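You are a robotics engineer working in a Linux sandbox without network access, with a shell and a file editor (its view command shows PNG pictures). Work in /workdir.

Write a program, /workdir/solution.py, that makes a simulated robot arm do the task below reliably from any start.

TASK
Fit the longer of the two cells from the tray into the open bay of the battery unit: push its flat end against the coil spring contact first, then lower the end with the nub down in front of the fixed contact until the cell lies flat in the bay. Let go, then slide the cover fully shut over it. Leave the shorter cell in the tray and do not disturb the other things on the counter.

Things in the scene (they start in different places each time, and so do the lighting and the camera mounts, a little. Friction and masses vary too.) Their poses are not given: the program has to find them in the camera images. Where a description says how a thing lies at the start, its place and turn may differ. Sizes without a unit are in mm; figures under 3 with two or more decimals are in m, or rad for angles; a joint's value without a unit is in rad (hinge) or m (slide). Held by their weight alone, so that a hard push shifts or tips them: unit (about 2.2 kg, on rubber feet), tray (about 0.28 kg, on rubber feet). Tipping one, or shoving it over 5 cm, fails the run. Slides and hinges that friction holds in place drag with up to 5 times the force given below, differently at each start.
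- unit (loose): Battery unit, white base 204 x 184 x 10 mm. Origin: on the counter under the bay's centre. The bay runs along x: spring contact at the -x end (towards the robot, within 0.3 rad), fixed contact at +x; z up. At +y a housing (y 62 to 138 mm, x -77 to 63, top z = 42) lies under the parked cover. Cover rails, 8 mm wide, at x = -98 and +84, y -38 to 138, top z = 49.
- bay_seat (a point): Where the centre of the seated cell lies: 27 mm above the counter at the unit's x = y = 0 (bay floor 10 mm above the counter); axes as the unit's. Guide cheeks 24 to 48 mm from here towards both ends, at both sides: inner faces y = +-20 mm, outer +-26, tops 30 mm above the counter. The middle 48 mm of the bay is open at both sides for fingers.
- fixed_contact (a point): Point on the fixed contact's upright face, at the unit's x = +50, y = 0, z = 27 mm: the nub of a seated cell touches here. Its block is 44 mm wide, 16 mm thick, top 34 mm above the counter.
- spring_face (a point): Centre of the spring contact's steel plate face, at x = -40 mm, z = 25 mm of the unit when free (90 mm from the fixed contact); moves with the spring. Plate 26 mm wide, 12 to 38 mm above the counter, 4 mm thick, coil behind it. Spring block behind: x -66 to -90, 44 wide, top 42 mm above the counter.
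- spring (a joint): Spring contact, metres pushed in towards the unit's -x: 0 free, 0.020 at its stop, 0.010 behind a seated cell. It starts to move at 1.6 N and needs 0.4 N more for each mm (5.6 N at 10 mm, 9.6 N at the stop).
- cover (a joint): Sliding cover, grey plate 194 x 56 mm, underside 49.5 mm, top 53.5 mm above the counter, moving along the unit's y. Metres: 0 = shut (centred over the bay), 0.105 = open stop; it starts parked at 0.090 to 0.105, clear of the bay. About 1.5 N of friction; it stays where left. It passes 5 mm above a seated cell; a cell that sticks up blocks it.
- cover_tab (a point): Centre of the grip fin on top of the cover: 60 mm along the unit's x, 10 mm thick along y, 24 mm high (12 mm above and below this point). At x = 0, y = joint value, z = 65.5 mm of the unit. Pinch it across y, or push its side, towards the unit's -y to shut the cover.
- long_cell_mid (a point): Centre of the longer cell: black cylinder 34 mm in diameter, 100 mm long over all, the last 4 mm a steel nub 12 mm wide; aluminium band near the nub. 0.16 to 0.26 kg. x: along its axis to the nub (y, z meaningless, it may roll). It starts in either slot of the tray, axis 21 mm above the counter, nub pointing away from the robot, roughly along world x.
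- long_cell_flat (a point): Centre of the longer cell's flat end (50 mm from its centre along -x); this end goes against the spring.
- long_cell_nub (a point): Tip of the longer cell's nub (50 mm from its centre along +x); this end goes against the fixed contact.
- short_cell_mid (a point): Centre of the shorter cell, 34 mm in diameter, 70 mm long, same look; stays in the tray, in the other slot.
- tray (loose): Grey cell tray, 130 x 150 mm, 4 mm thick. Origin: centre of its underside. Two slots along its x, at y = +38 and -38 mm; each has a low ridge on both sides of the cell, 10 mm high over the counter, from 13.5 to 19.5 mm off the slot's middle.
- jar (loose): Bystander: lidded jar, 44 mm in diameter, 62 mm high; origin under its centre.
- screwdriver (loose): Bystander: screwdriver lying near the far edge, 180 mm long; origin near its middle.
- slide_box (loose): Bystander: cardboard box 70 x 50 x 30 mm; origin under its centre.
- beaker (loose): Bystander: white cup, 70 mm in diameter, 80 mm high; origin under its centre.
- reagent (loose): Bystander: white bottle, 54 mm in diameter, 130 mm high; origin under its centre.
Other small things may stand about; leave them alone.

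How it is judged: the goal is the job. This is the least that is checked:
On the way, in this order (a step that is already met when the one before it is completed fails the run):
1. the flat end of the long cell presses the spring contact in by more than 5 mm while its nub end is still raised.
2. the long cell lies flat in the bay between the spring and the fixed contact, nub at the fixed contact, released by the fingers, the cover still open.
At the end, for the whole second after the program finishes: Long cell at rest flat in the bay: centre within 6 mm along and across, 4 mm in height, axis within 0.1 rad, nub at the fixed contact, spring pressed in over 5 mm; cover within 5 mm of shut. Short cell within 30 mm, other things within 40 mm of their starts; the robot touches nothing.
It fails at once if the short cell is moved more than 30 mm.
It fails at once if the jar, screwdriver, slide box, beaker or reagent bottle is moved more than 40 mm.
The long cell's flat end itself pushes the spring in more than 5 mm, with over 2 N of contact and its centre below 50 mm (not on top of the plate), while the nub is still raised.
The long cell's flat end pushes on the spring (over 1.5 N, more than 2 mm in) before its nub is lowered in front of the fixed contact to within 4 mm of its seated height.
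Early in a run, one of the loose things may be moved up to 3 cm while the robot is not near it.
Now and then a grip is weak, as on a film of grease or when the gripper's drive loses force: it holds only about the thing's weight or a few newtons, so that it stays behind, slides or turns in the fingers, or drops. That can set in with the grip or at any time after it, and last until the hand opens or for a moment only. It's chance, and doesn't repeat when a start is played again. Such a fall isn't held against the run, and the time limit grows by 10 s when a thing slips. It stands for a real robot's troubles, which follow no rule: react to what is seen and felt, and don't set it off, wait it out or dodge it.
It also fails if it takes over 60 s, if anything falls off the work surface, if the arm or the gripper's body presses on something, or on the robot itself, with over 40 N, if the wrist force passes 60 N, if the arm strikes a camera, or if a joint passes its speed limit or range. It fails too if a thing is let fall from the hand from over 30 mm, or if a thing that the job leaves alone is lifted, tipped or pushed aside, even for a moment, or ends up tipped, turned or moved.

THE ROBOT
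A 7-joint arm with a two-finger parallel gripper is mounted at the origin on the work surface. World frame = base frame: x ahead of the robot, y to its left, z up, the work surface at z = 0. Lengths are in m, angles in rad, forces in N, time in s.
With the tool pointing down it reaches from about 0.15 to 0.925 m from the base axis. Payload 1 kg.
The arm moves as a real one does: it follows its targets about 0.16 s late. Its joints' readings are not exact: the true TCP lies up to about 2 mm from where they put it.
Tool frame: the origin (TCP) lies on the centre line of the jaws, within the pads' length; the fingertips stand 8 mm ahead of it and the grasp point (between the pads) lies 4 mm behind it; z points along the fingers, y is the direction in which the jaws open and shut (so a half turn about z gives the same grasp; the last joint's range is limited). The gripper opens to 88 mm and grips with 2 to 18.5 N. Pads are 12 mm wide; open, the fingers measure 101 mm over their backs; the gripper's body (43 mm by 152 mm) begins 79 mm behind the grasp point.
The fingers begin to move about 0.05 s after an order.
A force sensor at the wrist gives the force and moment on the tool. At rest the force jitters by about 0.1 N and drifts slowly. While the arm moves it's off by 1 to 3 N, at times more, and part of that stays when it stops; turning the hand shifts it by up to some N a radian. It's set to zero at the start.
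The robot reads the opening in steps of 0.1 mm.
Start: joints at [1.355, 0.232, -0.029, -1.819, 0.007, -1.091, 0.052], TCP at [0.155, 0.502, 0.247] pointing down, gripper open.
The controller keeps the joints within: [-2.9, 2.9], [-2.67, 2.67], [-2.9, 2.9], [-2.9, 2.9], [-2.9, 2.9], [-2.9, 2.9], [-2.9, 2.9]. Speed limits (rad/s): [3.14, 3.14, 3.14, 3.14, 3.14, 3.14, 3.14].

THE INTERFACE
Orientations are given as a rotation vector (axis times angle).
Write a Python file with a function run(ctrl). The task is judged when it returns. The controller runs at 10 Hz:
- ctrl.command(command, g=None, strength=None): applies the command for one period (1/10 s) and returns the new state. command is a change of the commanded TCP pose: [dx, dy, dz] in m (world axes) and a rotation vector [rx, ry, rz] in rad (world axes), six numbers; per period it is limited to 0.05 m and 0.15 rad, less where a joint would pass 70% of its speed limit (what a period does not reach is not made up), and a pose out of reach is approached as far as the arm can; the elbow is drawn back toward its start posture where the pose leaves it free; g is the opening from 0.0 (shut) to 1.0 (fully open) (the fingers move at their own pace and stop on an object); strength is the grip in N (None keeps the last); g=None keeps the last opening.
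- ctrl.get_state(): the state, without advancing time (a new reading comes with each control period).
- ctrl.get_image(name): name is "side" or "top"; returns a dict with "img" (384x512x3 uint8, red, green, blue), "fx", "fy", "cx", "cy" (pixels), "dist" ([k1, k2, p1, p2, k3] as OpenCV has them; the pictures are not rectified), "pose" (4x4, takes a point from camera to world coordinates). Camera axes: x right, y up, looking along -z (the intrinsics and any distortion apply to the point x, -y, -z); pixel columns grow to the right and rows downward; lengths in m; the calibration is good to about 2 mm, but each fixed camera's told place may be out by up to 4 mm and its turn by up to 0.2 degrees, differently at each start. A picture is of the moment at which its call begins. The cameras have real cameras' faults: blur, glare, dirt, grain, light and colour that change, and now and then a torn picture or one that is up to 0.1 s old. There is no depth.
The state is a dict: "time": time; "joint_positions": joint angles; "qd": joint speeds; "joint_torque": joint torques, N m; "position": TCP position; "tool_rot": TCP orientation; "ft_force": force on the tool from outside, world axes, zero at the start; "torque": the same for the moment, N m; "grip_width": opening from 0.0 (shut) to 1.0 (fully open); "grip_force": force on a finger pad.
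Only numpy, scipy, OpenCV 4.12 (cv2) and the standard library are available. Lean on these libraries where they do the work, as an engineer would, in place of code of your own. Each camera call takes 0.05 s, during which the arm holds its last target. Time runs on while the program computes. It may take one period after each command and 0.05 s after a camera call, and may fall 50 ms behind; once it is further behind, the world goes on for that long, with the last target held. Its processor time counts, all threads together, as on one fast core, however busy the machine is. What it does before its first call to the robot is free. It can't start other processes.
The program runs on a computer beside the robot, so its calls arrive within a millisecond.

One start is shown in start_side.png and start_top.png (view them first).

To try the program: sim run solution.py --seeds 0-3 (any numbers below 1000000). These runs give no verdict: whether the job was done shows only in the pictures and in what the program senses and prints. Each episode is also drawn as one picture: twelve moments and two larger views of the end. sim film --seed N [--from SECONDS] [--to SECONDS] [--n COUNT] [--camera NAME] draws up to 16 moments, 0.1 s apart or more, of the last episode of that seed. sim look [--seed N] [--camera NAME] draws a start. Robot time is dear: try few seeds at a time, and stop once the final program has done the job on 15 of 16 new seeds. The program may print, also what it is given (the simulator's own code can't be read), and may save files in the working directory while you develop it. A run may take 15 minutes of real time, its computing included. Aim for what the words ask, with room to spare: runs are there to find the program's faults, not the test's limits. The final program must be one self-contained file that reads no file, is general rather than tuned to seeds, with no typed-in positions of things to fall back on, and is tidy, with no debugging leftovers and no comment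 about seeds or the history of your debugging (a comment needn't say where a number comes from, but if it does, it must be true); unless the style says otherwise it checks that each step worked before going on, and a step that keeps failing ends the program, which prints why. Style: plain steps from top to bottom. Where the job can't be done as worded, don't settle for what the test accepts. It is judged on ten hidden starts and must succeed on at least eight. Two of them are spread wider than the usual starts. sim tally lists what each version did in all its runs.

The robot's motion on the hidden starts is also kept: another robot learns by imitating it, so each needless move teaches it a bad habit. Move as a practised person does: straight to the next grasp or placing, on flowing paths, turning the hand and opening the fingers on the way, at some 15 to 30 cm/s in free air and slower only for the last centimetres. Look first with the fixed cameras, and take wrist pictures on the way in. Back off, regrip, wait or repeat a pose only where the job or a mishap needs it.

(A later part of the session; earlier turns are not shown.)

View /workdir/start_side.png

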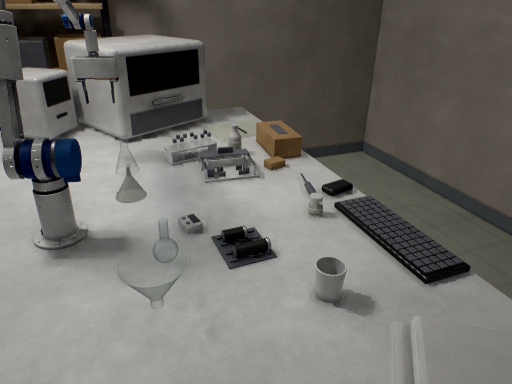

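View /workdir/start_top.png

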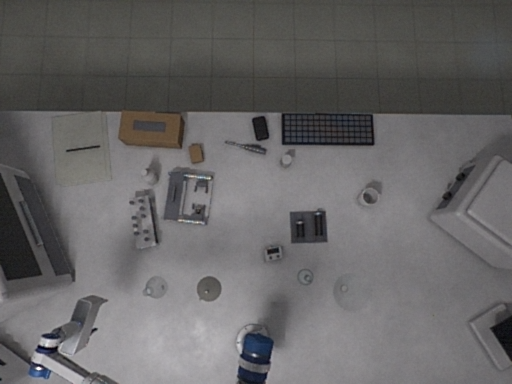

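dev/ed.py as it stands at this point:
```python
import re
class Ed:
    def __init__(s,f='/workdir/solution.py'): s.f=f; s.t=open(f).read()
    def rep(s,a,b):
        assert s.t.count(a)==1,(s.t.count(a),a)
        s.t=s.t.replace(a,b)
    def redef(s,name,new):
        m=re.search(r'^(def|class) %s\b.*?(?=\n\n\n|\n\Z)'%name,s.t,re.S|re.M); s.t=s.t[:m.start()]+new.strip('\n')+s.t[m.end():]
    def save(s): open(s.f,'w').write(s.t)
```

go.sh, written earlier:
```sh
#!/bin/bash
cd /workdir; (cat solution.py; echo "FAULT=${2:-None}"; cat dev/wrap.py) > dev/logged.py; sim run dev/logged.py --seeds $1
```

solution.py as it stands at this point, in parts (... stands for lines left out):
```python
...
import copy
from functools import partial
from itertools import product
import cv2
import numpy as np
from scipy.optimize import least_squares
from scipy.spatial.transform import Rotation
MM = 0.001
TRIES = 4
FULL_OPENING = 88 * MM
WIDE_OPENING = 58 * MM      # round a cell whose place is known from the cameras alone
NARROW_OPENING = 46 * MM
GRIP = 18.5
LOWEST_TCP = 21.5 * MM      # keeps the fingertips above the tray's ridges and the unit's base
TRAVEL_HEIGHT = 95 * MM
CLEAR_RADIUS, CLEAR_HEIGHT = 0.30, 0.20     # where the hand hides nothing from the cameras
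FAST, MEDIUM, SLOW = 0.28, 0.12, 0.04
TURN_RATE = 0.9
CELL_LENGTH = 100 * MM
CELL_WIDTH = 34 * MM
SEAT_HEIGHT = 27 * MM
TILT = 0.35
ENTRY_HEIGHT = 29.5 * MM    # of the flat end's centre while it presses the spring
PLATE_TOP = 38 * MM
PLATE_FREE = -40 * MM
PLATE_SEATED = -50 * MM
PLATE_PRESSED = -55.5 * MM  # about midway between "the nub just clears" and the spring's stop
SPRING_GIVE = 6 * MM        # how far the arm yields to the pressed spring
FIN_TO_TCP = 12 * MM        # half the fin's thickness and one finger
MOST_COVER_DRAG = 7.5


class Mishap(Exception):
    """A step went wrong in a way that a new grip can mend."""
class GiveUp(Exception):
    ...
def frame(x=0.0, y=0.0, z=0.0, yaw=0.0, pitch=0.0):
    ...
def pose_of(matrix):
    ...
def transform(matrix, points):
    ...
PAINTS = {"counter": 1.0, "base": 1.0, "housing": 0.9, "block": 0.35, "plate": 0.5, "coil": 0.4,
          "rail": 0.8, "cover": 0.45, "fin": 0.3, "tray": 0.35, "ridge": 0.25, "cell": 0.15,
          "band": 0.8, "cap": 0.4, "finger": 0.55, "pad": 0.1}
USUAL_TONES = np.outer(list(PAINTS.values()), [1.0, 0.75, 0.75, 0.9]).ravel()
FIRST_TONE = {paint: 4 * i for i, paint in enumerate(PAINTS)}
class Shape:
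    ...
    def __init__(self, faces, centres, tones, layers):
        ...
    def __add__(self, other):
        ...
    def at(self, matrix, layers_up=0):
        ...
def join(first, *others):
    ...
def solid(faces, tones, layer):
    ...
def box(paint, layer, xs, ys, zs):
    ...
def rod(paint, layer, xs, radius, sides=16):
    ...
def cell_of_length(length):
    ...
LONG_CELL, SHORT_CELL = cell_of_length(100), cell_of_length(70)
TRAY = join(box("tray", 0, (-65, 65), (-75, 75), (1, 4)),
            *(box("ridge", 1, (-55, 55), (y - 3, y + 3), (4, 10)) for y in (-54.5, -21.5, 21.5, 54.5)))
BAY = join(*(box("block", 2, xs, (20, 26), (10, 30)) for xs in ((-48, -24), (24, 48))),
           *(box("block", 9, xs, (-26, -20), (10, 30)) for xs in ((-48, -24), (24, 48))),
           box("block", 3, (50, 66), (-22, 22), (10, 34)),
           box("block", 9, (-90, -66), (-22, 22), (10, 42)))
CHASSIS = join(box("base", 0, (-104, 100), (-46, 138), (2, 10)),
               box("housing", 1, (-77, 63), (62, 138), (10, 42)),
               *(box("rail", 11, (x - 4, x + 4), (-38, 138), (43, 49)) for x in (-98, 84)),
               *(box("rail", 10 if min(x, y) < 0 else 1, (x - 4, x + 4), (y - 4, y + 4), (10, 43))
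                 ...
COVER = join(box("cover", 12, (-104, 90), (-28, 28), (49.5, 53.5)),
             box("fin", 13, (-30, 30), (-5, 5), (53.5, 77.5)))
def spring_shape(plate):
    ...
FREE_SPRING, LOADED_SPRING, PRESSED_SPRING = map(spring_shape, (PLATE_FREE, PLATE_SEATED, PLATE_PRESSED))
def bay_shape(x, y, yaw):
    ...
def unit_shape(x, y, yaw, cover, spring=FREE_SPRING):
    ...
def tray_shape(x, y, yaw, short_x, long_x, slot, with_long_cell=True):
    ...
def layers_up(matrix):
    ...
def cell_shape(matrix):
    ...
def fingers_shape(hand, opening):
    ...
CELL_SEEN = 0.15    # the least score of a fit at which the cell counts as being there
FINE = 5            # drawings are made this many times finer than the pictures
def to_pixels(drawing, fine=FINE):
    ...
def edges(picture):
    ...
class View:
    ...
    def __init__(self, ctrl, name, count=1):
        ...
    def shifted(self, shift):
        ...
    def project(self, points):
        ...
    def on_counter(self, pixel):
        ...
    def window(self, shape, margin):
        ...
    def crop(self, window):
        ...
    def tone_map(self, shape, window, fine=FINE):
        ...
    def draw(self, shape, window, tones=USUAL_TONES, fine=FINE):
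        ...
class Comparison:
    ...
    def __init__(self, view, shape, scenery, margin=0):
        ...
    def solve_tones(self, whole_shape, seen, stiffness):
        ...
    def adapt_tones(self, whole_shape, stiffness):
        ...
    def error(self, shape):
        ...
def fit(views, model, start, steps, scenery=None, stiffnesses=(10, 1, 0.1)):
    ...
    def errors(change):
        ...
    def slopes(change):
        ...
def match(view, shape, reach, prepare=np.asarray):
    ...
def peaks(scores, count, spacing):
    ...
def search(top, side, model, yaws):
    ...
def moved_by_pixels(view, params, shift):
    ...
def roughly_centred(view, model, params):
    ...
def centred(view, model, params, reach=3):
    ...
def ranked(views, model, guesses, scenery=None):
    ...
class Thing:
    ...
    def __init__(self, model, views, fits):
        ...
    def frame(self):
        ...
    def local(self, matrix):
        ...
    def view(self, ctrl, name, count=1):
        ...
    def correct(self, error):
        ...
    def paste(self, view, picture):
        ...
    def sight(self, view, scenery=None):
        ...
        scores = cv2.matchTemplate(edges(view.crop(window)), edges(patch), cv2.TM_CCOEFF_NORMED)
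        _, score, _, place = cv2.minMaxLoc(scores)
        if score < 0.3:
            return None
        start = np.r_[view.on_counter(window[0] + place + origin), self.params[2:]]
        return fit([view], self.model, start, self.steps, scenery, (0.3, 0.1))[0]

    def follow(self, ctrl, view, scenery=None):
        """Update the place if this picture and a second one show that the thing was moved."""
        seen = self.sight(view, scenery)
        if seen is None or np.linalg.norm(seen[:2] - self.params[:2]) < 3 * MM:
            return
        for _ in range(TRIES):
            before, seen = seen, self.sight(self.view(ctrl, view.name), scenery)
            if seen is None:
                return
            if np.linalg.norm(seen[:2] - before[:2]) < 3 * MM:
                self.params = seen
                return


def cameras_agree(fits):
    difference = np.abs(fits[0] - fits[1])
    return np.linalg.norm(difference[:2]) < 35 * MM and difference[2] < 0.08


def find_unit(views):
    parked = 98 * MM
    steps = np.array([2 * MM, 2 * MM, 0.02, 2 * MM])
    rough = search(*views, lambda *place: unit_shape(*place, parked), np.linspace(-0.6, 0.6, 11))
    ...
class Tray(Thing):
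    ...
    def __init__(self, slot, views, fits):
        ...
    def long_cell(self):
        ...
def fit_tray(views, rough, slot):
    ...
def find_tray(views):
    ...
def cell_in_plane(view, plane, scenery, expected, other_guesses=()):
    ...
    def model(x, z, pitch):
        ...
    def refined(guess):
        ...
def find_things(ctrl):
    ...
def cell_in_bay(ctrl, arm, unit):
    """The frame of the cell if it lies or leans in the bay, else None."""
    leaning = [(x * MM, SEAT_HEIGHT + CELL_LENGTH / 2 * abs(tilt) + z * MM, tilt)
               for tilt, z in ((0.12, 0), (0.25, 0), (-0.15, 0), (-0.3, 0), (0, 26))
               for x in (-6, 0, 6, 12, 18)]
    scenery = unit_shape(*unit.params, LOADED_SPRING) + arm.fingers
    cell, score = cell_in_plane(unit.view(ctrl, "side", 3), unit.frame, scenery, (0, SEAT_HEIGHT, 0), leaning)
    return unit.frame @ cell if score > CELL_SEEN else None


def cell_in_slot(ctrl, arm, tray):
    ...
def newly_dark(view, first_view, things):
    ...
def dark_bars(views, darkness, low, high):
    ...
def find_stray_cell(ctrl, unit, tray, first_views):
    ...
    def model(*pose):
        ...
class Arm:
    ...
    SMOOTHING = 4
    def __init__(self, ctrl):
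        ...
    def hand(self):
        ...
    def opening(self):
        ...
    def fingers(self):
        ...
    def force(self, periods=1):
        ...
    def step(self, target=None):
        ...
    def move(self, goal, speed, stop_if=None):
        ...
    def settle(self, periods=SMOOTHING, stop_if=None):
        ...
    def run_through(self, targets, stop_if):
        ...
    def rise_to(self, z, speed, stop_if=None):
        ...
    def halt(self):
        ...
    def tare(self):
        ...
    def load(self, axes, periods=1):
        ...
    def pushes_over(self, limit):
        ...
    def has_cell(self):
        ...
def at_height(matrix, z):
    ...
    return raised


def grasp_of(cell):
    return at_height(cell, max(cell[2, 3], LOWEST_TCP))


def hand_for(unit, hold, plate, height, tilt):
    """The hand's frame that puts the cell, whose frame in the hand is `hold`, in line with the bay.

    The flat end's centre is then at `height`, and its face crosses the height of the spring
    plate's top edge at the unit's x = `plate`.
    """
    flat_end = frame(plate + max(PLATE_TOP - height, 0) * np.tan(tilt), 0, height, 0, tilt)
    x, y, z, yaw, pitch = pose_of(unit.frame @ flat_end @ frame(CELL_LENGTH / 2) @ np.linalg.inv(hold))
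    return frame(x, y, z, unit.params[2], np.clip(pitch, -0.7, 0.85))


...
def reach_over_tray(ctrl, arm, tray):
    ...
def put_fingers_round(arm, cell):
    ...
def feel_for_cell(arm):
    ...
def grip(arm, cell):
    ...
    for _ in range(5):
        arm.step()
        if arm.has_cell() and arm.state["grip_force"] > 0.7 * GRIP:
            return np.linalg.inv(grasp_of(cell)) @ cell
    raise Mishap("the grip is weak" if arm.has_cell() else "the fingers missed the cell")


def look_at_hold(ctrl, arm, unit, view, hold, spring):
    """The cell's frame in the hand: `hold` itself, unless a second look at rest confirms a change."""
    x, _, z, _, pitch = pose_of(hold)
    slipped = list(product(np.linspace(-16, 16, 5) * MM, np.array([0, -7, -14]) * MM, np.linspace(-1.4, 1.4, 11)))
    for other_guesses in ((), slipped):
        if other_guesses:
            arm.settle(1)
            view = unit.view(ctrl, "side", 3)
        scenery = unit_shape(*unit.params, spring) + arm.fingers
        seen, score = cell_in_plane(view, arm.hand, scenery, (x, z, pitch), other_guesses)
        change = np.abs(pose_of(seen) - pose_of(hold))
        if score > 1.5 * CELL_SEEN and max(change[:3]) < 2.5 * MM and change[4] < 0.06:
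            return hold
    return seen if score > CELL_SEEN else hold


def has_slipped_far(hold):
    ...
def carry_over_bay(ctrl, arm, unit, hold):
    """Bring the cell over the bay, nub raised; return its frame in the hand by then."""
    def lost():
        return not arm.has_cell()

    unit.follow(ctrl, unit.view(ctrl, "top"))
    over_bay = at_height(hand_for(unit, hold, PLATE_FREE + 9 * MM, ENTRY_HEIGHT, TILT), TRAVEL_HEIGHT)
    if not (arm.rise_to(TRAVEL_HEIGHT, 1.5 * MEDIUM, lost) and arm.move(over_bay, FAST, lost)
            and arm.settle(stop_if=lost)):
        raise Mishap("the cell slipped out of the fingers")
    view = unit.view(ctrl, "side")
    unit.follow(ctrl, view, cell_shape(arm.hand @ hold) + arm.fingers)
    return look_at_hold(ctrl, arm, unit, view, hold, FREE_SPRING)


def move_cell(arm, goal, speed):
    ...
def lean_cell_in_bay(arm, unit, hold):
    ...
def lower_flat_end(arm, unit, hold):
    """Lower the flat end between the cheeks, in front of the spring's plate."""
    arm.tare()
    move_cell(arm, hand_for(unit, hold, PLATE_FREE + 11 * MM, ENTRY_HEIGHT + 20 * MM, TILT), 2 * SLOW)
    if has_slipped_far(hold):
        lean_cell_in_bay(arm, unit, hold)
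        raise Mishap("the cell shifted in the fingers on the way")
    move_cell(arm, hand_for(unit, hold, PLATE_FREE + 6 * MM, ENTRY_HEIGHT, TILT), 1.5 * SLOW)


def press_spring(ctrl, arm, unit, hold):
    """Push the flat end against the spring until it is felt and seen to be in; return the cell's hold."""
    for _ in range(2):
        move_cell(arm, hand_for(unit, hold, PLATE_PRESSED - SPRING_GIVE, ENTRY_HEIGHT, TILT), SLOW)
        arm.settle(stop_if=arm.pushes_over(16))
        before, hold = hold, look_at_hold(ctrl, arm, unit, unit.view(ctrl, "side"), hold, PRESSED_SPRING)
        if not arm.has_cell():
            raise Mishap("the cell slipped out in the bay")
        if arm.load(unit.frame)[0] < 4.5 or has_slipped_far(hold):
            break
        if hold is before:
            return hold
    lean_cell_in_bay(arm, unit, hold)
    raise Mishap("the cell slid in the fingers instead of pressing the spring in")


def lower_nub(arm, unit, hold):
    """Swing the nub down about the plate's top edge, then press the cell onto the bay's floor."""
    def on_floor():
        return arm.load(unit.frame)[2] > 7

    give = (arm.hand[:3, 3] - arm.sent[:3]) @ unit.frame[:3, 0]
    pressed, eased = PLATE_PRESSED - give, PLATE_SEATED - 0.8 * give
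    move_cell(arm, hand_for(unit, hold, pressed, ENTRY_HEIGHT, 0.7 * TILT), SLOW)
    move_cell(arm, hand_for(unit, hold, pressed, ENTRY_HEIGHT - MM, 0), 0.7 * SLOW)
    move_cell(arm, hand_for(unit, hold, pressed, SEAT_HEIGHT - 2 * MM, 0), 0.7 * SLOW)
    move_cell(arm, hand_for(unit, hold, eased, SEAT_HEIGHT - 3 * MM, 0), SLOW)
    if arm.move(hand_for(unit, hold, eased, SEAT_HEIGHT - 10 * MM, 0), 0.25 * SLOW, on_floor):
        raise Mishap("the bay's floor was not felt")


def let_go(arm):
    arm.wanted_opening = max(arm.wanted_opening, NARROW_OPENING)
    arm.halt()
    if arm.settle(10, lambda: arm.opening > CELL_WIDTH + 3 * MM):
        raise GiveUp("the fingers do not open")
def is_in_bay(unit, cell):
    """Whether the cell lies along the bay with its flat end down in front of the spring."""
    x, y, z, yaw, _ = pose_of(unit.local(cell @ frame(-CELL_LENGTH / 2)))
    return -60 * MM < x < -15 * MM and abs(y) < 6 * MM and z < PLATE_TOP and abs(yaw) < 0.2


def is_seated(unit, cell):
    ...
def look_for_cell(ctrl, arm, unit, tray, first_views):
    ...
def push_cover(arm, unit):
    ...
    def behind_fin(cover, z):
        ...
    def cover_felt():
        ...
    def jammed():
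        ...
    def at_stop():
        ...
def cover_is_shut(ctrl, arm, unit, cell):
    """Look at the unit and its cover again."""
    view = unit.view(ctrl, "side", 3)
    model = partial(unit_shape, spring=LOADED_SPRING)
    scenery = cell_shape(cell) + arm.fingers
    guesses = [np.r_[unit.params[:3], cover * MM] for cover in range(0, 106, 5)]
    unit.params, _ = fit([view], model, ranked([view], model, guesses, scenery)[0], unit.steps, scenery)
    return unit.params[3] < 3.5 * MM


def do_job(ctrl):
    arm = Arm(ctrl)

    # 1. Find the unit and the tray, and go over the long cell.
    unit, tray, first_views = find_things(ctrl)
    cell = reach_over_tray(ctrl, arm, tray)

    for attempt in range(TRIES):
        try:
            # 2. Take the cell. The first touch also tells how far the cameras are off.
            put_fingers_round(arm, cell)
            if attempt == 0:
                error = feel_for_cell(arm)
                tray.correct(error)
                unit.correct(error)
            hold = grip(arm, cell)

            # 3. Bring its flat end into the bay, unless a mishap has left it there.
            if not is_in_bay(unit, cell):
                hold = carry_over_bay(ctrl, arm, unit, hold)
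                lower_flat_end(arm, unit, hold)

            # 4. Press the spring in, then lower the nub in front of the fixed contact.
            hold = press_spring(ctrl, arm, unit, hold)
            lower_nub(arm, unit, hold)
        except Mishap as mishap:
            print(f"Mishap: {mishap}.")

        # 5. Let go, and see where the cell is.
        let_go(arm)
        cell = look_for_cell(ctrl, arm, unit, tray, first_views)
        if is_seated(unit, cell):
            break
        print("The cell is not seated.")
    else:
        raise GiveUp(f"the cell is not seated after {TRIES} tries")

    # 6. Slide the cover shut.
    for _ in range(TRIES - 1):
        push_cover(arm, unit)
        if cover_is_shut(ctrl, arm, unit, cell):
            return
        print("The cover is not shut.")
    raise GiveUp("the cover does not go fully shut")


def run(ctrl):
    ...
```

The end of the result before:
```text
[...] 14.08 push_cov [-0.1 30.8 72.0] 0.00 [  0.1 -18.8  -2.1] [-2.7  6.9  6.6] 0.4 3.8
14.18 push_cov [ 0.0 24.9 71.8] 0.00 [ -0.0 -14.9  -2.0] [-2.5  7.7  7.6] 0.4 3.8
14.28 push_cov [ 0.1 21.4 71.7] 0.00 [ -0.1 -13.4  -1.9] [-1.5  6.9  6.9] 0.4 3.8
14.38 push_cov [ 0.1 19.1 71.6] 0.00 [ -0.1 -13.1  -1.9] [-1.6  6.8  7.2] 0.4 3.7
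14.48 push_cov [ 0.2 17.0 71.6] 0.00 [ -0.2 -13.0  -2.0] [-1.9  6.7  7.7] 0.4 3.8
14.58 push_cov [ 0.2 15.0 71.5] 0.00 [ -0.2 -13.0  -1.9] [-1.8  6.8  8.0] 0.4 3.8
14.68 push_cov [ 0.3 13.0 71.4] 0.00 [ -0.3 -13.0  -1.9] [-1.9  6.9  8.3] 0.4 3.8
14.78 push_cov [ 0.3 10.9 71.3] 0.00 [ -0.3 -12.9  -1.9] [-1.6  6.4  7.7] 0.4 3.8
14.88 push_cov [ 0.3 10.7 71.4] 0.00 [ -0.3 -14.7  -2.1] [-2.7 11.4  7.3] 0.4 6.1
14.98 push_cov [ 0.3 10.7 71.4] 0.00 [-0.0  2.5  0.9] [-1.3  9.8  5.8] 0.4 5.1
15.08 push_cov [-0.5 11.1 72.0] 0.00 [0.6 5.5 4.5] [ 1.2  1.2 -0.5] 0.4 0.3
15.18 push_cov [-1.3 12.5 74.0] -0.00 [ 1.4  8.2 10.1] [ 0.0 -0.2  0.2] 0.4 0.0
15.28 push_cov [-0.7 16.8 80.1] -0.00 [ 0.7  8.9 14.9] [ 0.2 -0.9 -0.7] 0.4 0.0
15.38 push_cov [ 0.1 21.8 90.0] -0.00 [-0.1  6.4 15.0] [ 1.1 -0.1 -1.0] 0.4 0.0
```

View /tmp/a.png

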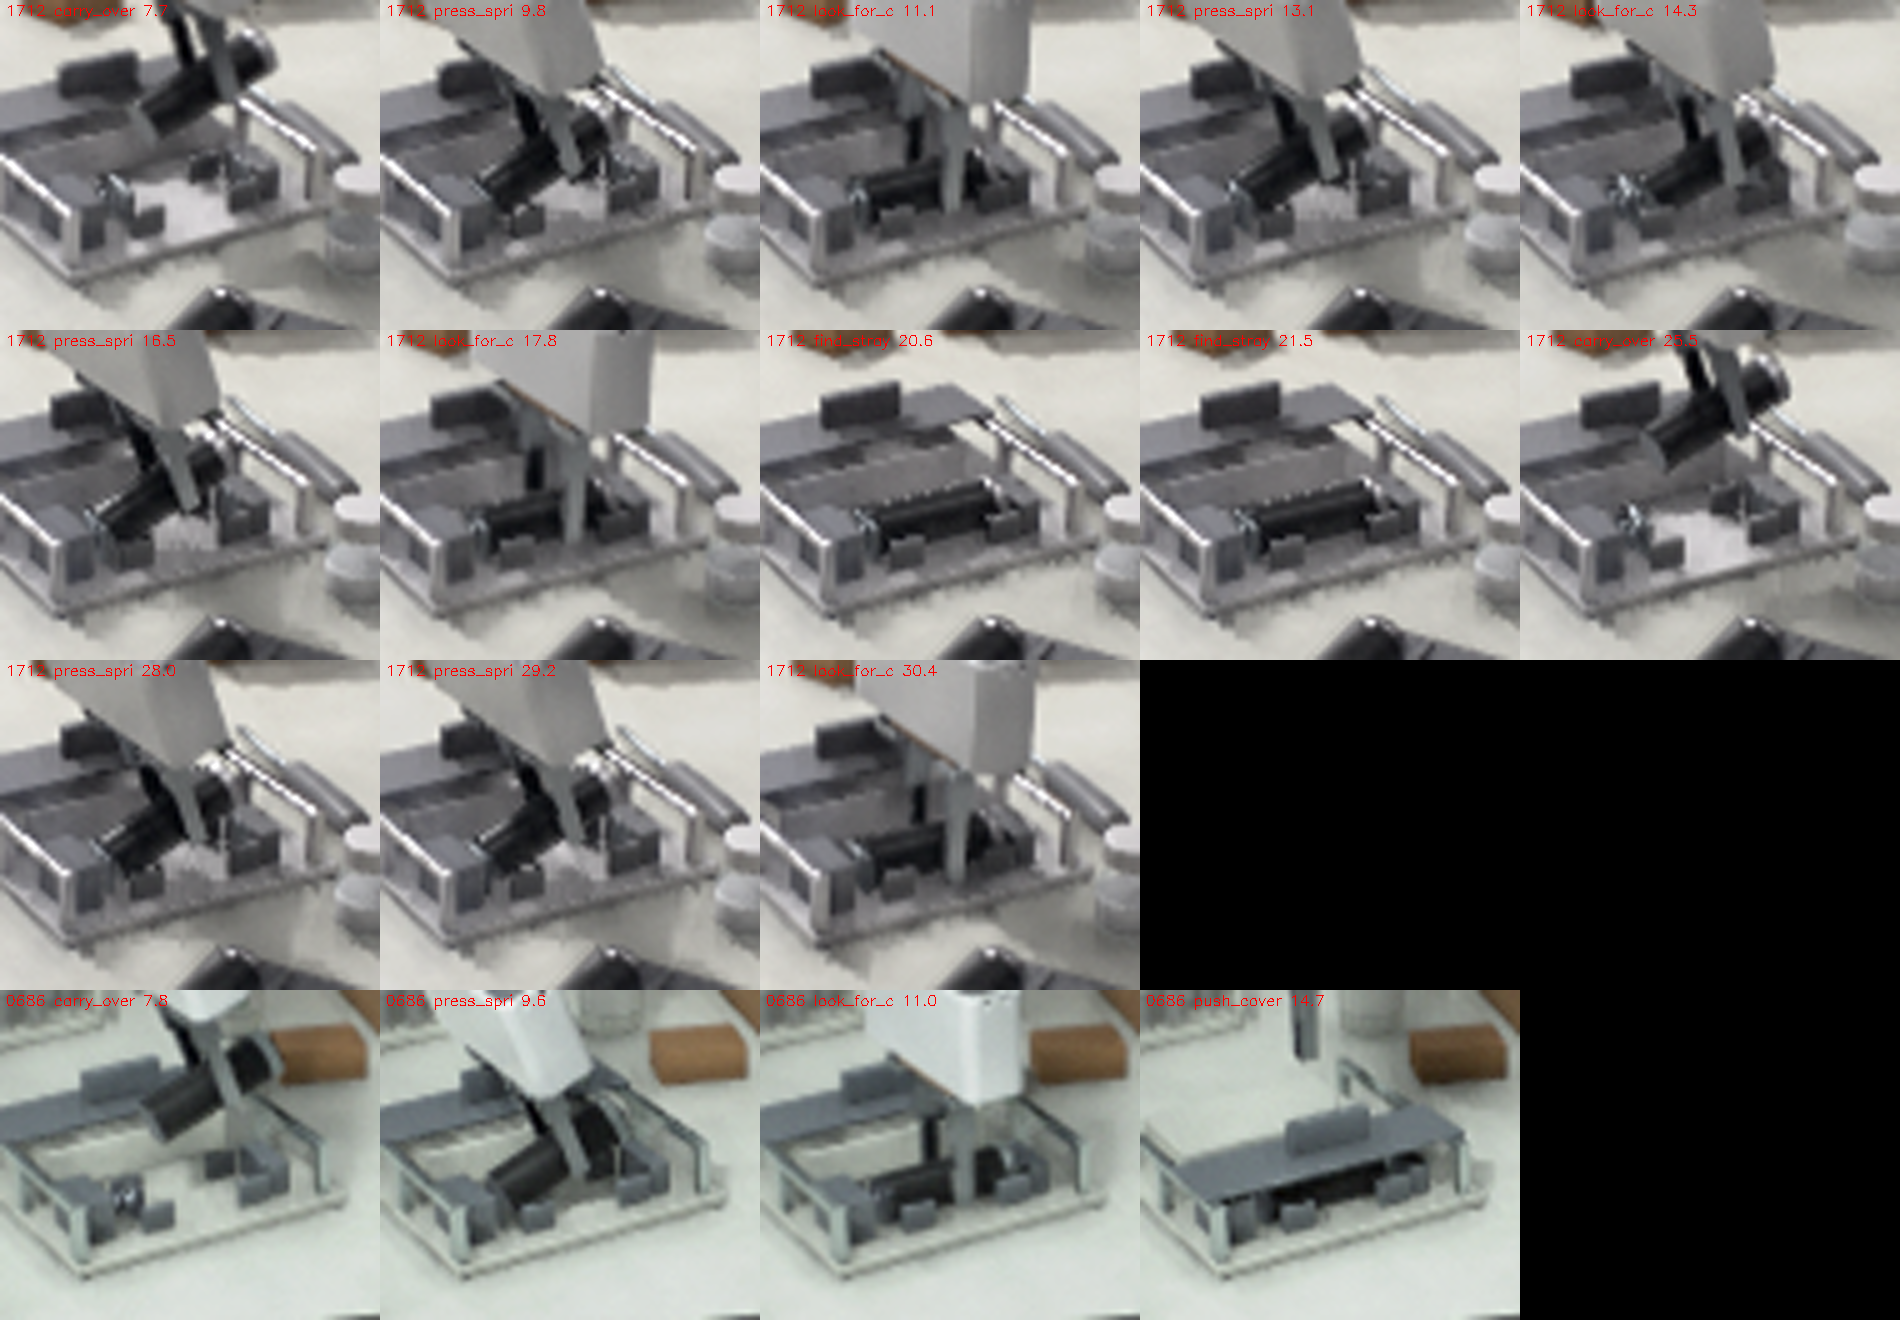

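```bash
cd /workdir/dev; python3 - <<'E'
from ed import *
e=Ed()
e.rep('''PLATE_PRESSED = -55.5 * MM  # about midway between "the nub just clears" and the spring's stop
SPRING_GIVE = 6 * MM ''','''PLATE_PRESSED = -52.5 * MM  # lets the nub pass the fixed contact; a harder push can slide the unit
SPRING_GIVE = 5 * MM ''')
a=e.t.index("    def follow("); b=e.t.index("\n\n\ndef cameras_agree")
e.t=e.t[:a]+'''    def follow(self, ctrl, view, scenery=None):
        """Update the place: a small change along the thing's x only, a large one if it is seen twice."""
        seen = self.sight(view, scenery)
        if seen is None:
            return
        change, along = seen[:2] - self.params[:2], self.frame[:2, 0]
        if np.linalg.norm(change) < 3.5 * MM:
            self.params[:2] += along * (along @ change)
            return
        for _ in range(TRIES):
            before, seen = seen, self.sight(self.view(ctrl, view.name), scenery)
            if seen is None:
                return
            if np.linalg.norm(seen[:2] - before[:2]) < 2 * MM:
                self.params = seen
                return'''+e.t[b:]
e.rep('''    scenery = unit_shape(*unit.params, LOADED_SPRING) + arm.fingers
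    cell, score = cell_in_plane(unit.view(ctrl, "side", 3), unit.frame,''','''    view = unit.view(ctrl, "side", 3)
    unit.follow(ctrl, view, cell_shape(arm.hand) + arm.fingers)
    scenery = unit_shape(*unit.params, LOADED_SPRING) + arm.fingers
    cell, score = cell_in_plane(view, unit.frame,''')
e.redef('look_at_hold','''
def look_at_hold(ctrl, arm, unit, hold, spring):
    """Look at the unit and the held cell; return the cell's frame in the hand."""
    view = unit.view(ctrl, "side")
    unit.follow(ctrl, view, cell_shape(arm.hand @ hold) + arm.fingers)
    unit_now = unit_shape(*unit.params, spring)
    x, _, z, _, pitch = pose_of(hold)
    seen, score = cell_in_plane(view, arm.hand, unit_now + arm.fingers, (x, z, pitch))
    change = np.abs(pose_of(seen) - pose_of(hold))
    if score > 1.5 * CELL_SEEN and max(change[:3]) < 3.5 * MM and change[4] < 0.08:
        return frame(seen[0, 3], 0, z, 0, pitch)

    # The cell seems to have slipped: look again, at rest and more widely.
    arm.settle(1)
    slipped = list(product(np.linspace(-16, 16, 5) * MM, np.array([0, -7, -14]) * MM, np.linspace(-1.4, 1.4, 11)))
    seen, score = cell_in_plane(unit.view(ctrl, "side", 3), arm.hand, unit_now + arm.fingers, (x, z, pitch), slipped)
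    return seen if score > CELL_SEEN else hold
''')
e.rep('''    view = unit.view(ctrl, "side")
    unit.follow(ctrl, view, cell_shape(arm.hand @ hold) + arm.fingers)
    return look_at_hold(ctrl, arm, unit, view, hold, FREE_SPRING)''','''    return look_at_hold(ctrl, arm, unit, hold, FREE_SPRING)''')
e.redef('press_spring','''
def press_spring(ctrl, arm, unit, hold):
    """Push the flat end against the spring until it is felt and seen to be in; return the cell's hold."""
    for _ in range(3):
        move_cell(arm, hand_for(unit, hold, PLATE_PRESSED - SPRING_GIVE, ENTRY_HEIGHT - MM, TILT), SLOW)
        arm.settle(stop_if=arm.pushes_over(16))
        hold = look_at_hold(ctrl, arm, unit, hold, PRESSED_SPRING)
        if not arm.has_cell():
            raise Mishap("the cell slipped out in the bay")
        if has_slipped_far(hold):
            break
        x, _, z, _, tilt = flat_end_of(unit, arm.hand @ hold)
        if x - (PLATE_TOP - z) * np.tan(tilt) < PLATE_SEATED and arm.load(unit.frame, 2)[0] > 4:
            return hold
    lean_cell_in_bay(arm, unit, hold)
    raise Mishap("the cell slid in the fingers instead of pressing the spring in")
''')
e.redef('lower_nub','''
def lower_nub(arm, unit, hold):
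    """Swing the nub down about the plate's top edge, and on until the cell is felt to lie on the floor."""
    def landed():
        return arm.load(unit.frame)[2] > 7 or not arm.has_cell()

    give = (arm.hand[:3, 3] - arm.sent[:3]) @ unit.frame[:3, 0]
    legs = [(ENTRY_HEIGHT - MM, 0.7 * TILT, SLOW), (ENTRY_HEIGHT - MM, 0, 0.7 * SLOW),
            (SEAT_HEIGHT - 3 * MM, 0, 0.5 * SLOW), (SEAT_HEIGHT - 10 * MM, 0, 0.25 * SLOW)]
    for height, tilt, speed in legs:
        if not arm.move(hand_for(unit, hold, PLATE_PRESSED - give, height, tilt), speed, landed):
            break
    if (arm.hand @ hold)[2, 3] > SEAT_HEIGHT + 4 * MM:
        raise Mishap("the cell did not go right down")
''')
e.rep("x, y, z, yaw, _ = pose_of(unit.local(cell @ frame(-CELL_LENGTH / 2)))","x, y, z, yaw, _ = flat_end_of(unit, cell)")
e.rep("def hand_for(",'''def flat_end_of(unit, cell):
    """The pose of the cell's flat end in the unit's frame."""
    return pose_of(unit.local(cell @ frame(-CELL_LENGTH / 2)))


def hand_for(''')
e.rep("PLATE_FREE + 6 * MM, ENTRY_HEIGHT, TILT)","PLATE_FREE + 6 * MM, ENTRY_HEIGHT + MM, TILT)")
e.save()
E
./go.sh 9-9; ./go.sh 10-10 "('lower_flat_end',0.2,2.0)"; ./go.sh 11-11 "('carry_over_bay',1.2,'drop')"; ./go.sh 13-13 "('carry_over_bay',0.4,'drop')"
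```

```text
seed 9: ran (18.27 s, 1.07 s of it while the program computed)
  peaks (forces smoothed over 0.04 s; joint_speed as a share of its limit): {'wrist_N': 10.61, 'joint_speed': 0.27}
  printed:
      0.8 find_things [616.0 -42.3 165.1  98.6] [ 616.2 -218.9  697.9  -13.2  -13.3] 
      4.0 sight Tray side [ 0.0  0.0  1.0 -1.2 -1.3]
      5.8 feel_for_cell [0.0 0.0]
      6.0 sight Thing top [18.9  8.3  0.6 -2.5]
      6.0 sight Thing top [18.9  8.4 -0.3 -2.3]
    Mishap: the cell slipped out of the fingers.
      6.8 cell_in_plane [ 1.3  0.0 -1.3  0.0 17.6] 0.4878
    The cell is not seated.
      7.7 sight Thing top [ 0.1 -0.1  1.1 -0.5]
      9.3 sight Thing side [-0.7 -0.6 -0.2  2.7]
      9.4 cell_in_plane [ -3.8   0.0  -0.3   0.0 -26.5] 0.4205
      10.0 cell_in_plane [ -2.9   0.0  -0.7   0.0 -23.8] 0.4041
      11.7 sight Thing side [-0.2 -1.3 -5.5  4.9]
      11.7 cell_in_plane [-2.1  0.0 -0.4  0.0  4.7] 0.3212
      13.2 sight Thing side [ -4.6  -2.2 -14.7   4.3]
      13.2 sight Thing side [ -4.6  -2.2 -15.1   4.4]
      13.3 cell_in_plane [ 0.5  0.0 27.6  0.0 -2.7] 0.3003
    Done: the long cell is seated and the cover is shut.
       press_spring [ 0.2  0.6 50.0] [ 5.5 -0.7 -0.8]
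       lower_nub [-1.3  0.9 27.9] [3.8 0.1 6.0]
       cover felt 1.6  F 7.9 unit moved [1.2 0.1]
      unit end [630.4 -36.1 156.6   0.4]
      17.0 sight Tray top [-0.3 -0.0 -3.1  1.0  0.0]
      log 3811712
seed 9 drawn, picture: /workdir/pics/film_36_9.png
1 run
seed 10: ran (18.9 s, 1.45 s of it while the program computed)
  peaks (forces smoothed over 0.04 s; joint_speed as a share of its limit): {'wrist_N': 10.15, 'joint_speed': 0.36}
  printed:
      0.8 find_things [ 581.6   47.9 -211.6  100.9] [ 505.6 -191.1  129.0    1.3   -2.8] 
      3.5 sight Tray side [ 0.1  0.0 -2.4  0.5  0.1]
      5.4 feel_for_cell [ 0.2 -1.7]
      5.6 sight Thing top [  6.0 -20.8  -5.1   1.2]
      5.6 sight Thing top [  8.6 -20.9  -2.1   0.7]
      5.7 sight Thing top [  6.0 -20.7  -5.9   1.1]
      5.7 sight Thing top [  5.9 -20.8  -6.5   1.3]
      7.3 sight Thing side [ 1.0  0.8  7.0 -0.9]
      7.3 cell_in_plane [ -0.4   0.0   1.1   0.0 -24.0] 0.5954
      9.0 sight Thing side [ 0.2  0.8  4.9 -0.7]
      9.0 cell_in_plane [ -0.8   0.0  -2.8   0.0 -82.6] 0.3098
      9.7 cell_in_plane [   9.5    0.0   -5.8    0.0 -168.3] 0.5409
    Mishap: the cell slid in the fingers instead of pressing the spring in.
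      10.5 sight Thing side [ 0.2  0.7  5.7 -0.8]
      10.8 cell_in_plane [ 11.1   0.0  42.9   0.0 273.8] 0.3956
    The cell is not seated.
      12.6 sight Thing side [ 0.1  0.8  5.5 -0.7]
      12.6 cell_in_plane [ 0.5  0.0 -1.8  0.0 15.1] 0.4924
      13.8 sight Thing side [ 0.6  0.5  7.2 -0.7]
      13.8 cell_in_plane [ -0.4   0.0  25.8   0.0 -20.7] 0.4380
    Done: the long cell is seated and the cover is shut.
       press_spring [-3.4  1.3 47.7] [ 6.8 -0.3 -0.3]
       lower_nub [-2.0  1.0 30.8] [5.3 1.0 8.1]
       cover felt 0.2  F 7.3 unit moved [-0.4 -0.1]
      unit end [ 588.5   25.1 -206.6   -1.6]
      17.6 sight Tray top [ 0.0  0.3 -2.5 -0.2  0.0]
      log 4087266
seed 10 drawn, picture: /workdir/pics/film_37_10.png
1 run
seed 11: ran (31.2 s, 2.05 s of it while the program computed)
  peaks (forces smoothed over 0.04 s; joint_speed as a share of its limit): {'wrist_N': 15.1, 'joint_speed': 0.37}
  printed:
      0.8 find_things [ 502.0  159.4 -281.2   97.7] [ 380.8 -279.3 -729.6    3.8   10.1] 
      3.8 sight Tray side [-0.1  0.1  5.8  0.4  1.1]
      5.6 feel_for_cell [0.0 0.0]
      5.7 sight Thing top [-8.2 25.8 -0.7 -2.0]
      5.8 sight Thing top [-8.2 25.8  2.2 -2.0]
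    Mishap: the cell slipped out of the fingers.
      6.6 cell_in_plane [ 0.9  0.0 -0.1  0.0 -1.1] 0.6849
    The cell is not seated.
      7.5 sight Thing top [-0.2 -0.2 -2.9 -0.5]
    Mishap: the cell slipped out of the fingers.
      10.5 sight Thing top [ 0.3 -0.3 -9.3  0.1]
      10.6 sight Tray top [-0.9  0.6  4.7  1.4 -0.2]
      11.8 find_stray_cell [ 541.7  103.5   19.9 2749.5  -29.2]
    The cell is not seated.
      16.8 sight Thing top [-0.1  1.0 -3.0 -1.5]
      21.0 sight Thing side [-0.3 -1.0  1.2  2.8]
      21.1 cell_in_plane [-2.2  0.0 -1.4  0.0 25.4] 0.6438
      22.7 sight Thing side [-3.8  1.0 -5.3 -2.0]
      22.8 sight Thing side [-5.0 -0.2 -4.6 -1.0]
      22.8 cell_in_plane [ -2.5   0.0  -1.0   0.0 -25.4] 0.5716
      23.4 sight Thing side [ -3.4   0.6 -11.8  -1.4]
      23.4 cell_in_plane [ -3.3   0.0  -0.9   0.0 -23.8] 0.4945
      23.9 sight Thing side [ -4.1   0.8 -19.0  -1.0]
      23.9 sight Thing side [ -4.4   0.6 -24.4   0.1]
      24.0 cell_in_plane [ -2.3   0.0  -1.1   0.0 -19.6] 0.5064
    Mishap: the cell slid in the fingers instead of pressing the spring in.
      25.1 sight Thing side [ 0.7 -0.4  0.1  2.9]
      25.4 cell_in_plane [  9.8   0.0  41.2   0.0 172.1] 0.4502
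    The cell is not seated.
      26.9 sight Thing side [ -4.6   2.9 -12.4   2.4]
      27.0 sight Thing side [ -5.2   2.1 -17.5   2.9]
      27.0 cell_in_plane [  0.8   0.0  -0.0   0.0 -13.6] 0.5584
      27.7 sight Thing side [ -4.3   1.9 -14.9   3.1]
      27.7 sight Thing side [ -3.7   3.3 -15.3   1.4]
      27.8 cell_in_plane [ 0.5  0.0  0.1  0.0 -7.4] 0.5665
      28.3 sight Thing side [ -5.5   0.9 -14.1   1.5]
      28.4 sight Thing side None
      28.4 cell_in_plane [  0.1   0.0  -0.0   0.0 -12.4] 0.5142
    Mishap: the cell did not go right down.
      29.5 sight Thing side None
      29.8 cell_in_plane [  1.3   0.0  31.1   0.0 -24.5] 0.3523
    The cell is not seated.
    Stopped: the cell is not seated after 4 tries.
       press_spring [-1.6  1.0 49.8] [ 6.6 -1.6  1.9]
       lower_nub [-1.2 -0.5 31.2] [ 3.8 -2.7 14.0]
      unit end [ 472.8  191.8 -340.7   99.1]
      29.9 sight Tray top [ 0.8 -0.6  2.3 -0.4  0.0]
      log 3801238
seed 11 drawn, picture: /workdir/pics/film_38_11.png
1 run
seed 13: ran (26.55 s, 1.7 s of it while the program computed)
  peaks (forces smoothed over 0.04 s; joint_speed as a share of its limit): {'wrist_N': 8.0, 'joint_speed': 0.27}
  printed:
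      0.8 find_things [ 656.0  -15.3 -141.5   92.4] [ 579.4 -213.1 -631.9  -10.3    8.9] 
      3.9 sight Tray side [-0.1 -0.1 -3.8  0.6  0.6]
      5.7 feel_for_cell [-1.7 -2.4]
      5.8 sight Thing top [ -6.3 -27.4   2.6   0.8]
      5.9 sight Thing top [ -6.3 -27.3   1.8   0.8]
    Mishap: the cell slipped out of the fingers.
      8.7 sight Thing top [0.1 0.0 1.3 0.0]
      8.8 sight Tray top [ 0.2  0.2  2.3 -0.9 -1.1]
      9.9 find_stray_cell [ 608.7 -191.0   20.3 -646.2    6.1]
    The cell is not seated.
      12.5 sight Thing top [-0.2 -0.2 -0.3  0.4]
      13.9 sight Thing side [ 0.1  0.3 -5.3 -1.8]
      14.0 cell_in_plane [  2.3   0.0  -0.4   0.0 -12.9] 0.3327
      15.7 sight Thing side [ 0.0  0.0 -4.5 -1.6]
      15.8 cell_in_plane [  1.9   0.0  -1.3   0.0 -38.4] 0.3719
      16.3 sight Thing side [ 0.0  0.1 -4.2 -2.0]
      16.4 cell_in_plane [  1.7   0.0  -1.2   0.0 -45.8] 0.3110
      16.9 sight Thing side [ 0.1  0.1 -3.7 -1.9]
      16.9 cell_in_plane [  2.0   0.0  -1.4   0.0 -59.7] 0.2734
    Mishap: the cell slid in the fingers instead of pressing the spring in.
      18.1 sight Thing side [-0.1 -0.0 -4.0 -1.1]
      18.4 cell_in_plane [ 18.1   0.0  40.8   0.0 281.1] 0.4635
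    The cell is not seated.
      20.1 sight Thing side [ 0.1  0.2 -3.2 -0.9]
      20.2 cell_in_plane [ 0.1  0.0  0.3  0.0 -5.3] 0.6819
      21.6 sight Thing side [ 0.4 -0.2 -2.8 -1.5]
      21.7 cell_in_plane [ -0.4   0.0  27.5   0.0 -15.5] 0.5490
    Done: the long cell is seated and the cover is shut.
       press_spring [-2.8  0.9 48.2] [ 6.4  0.8 -0.5]
       lower_nub [-2.5  0.4 27.2] [6.0 0.9 6.0]
       cover felt 0.5  F 6.4 unit moved [-0.4 -0.6]
      unit end [ 648.1  -45.7 -145.8   -1.3]
      25.2 sight Tray top [ 0.3  0.0  2.6 -0.8  0.0]
      log 4063879
seed 13 drawn, picture: /workdir/pics/film_39_13.png
1 run
```

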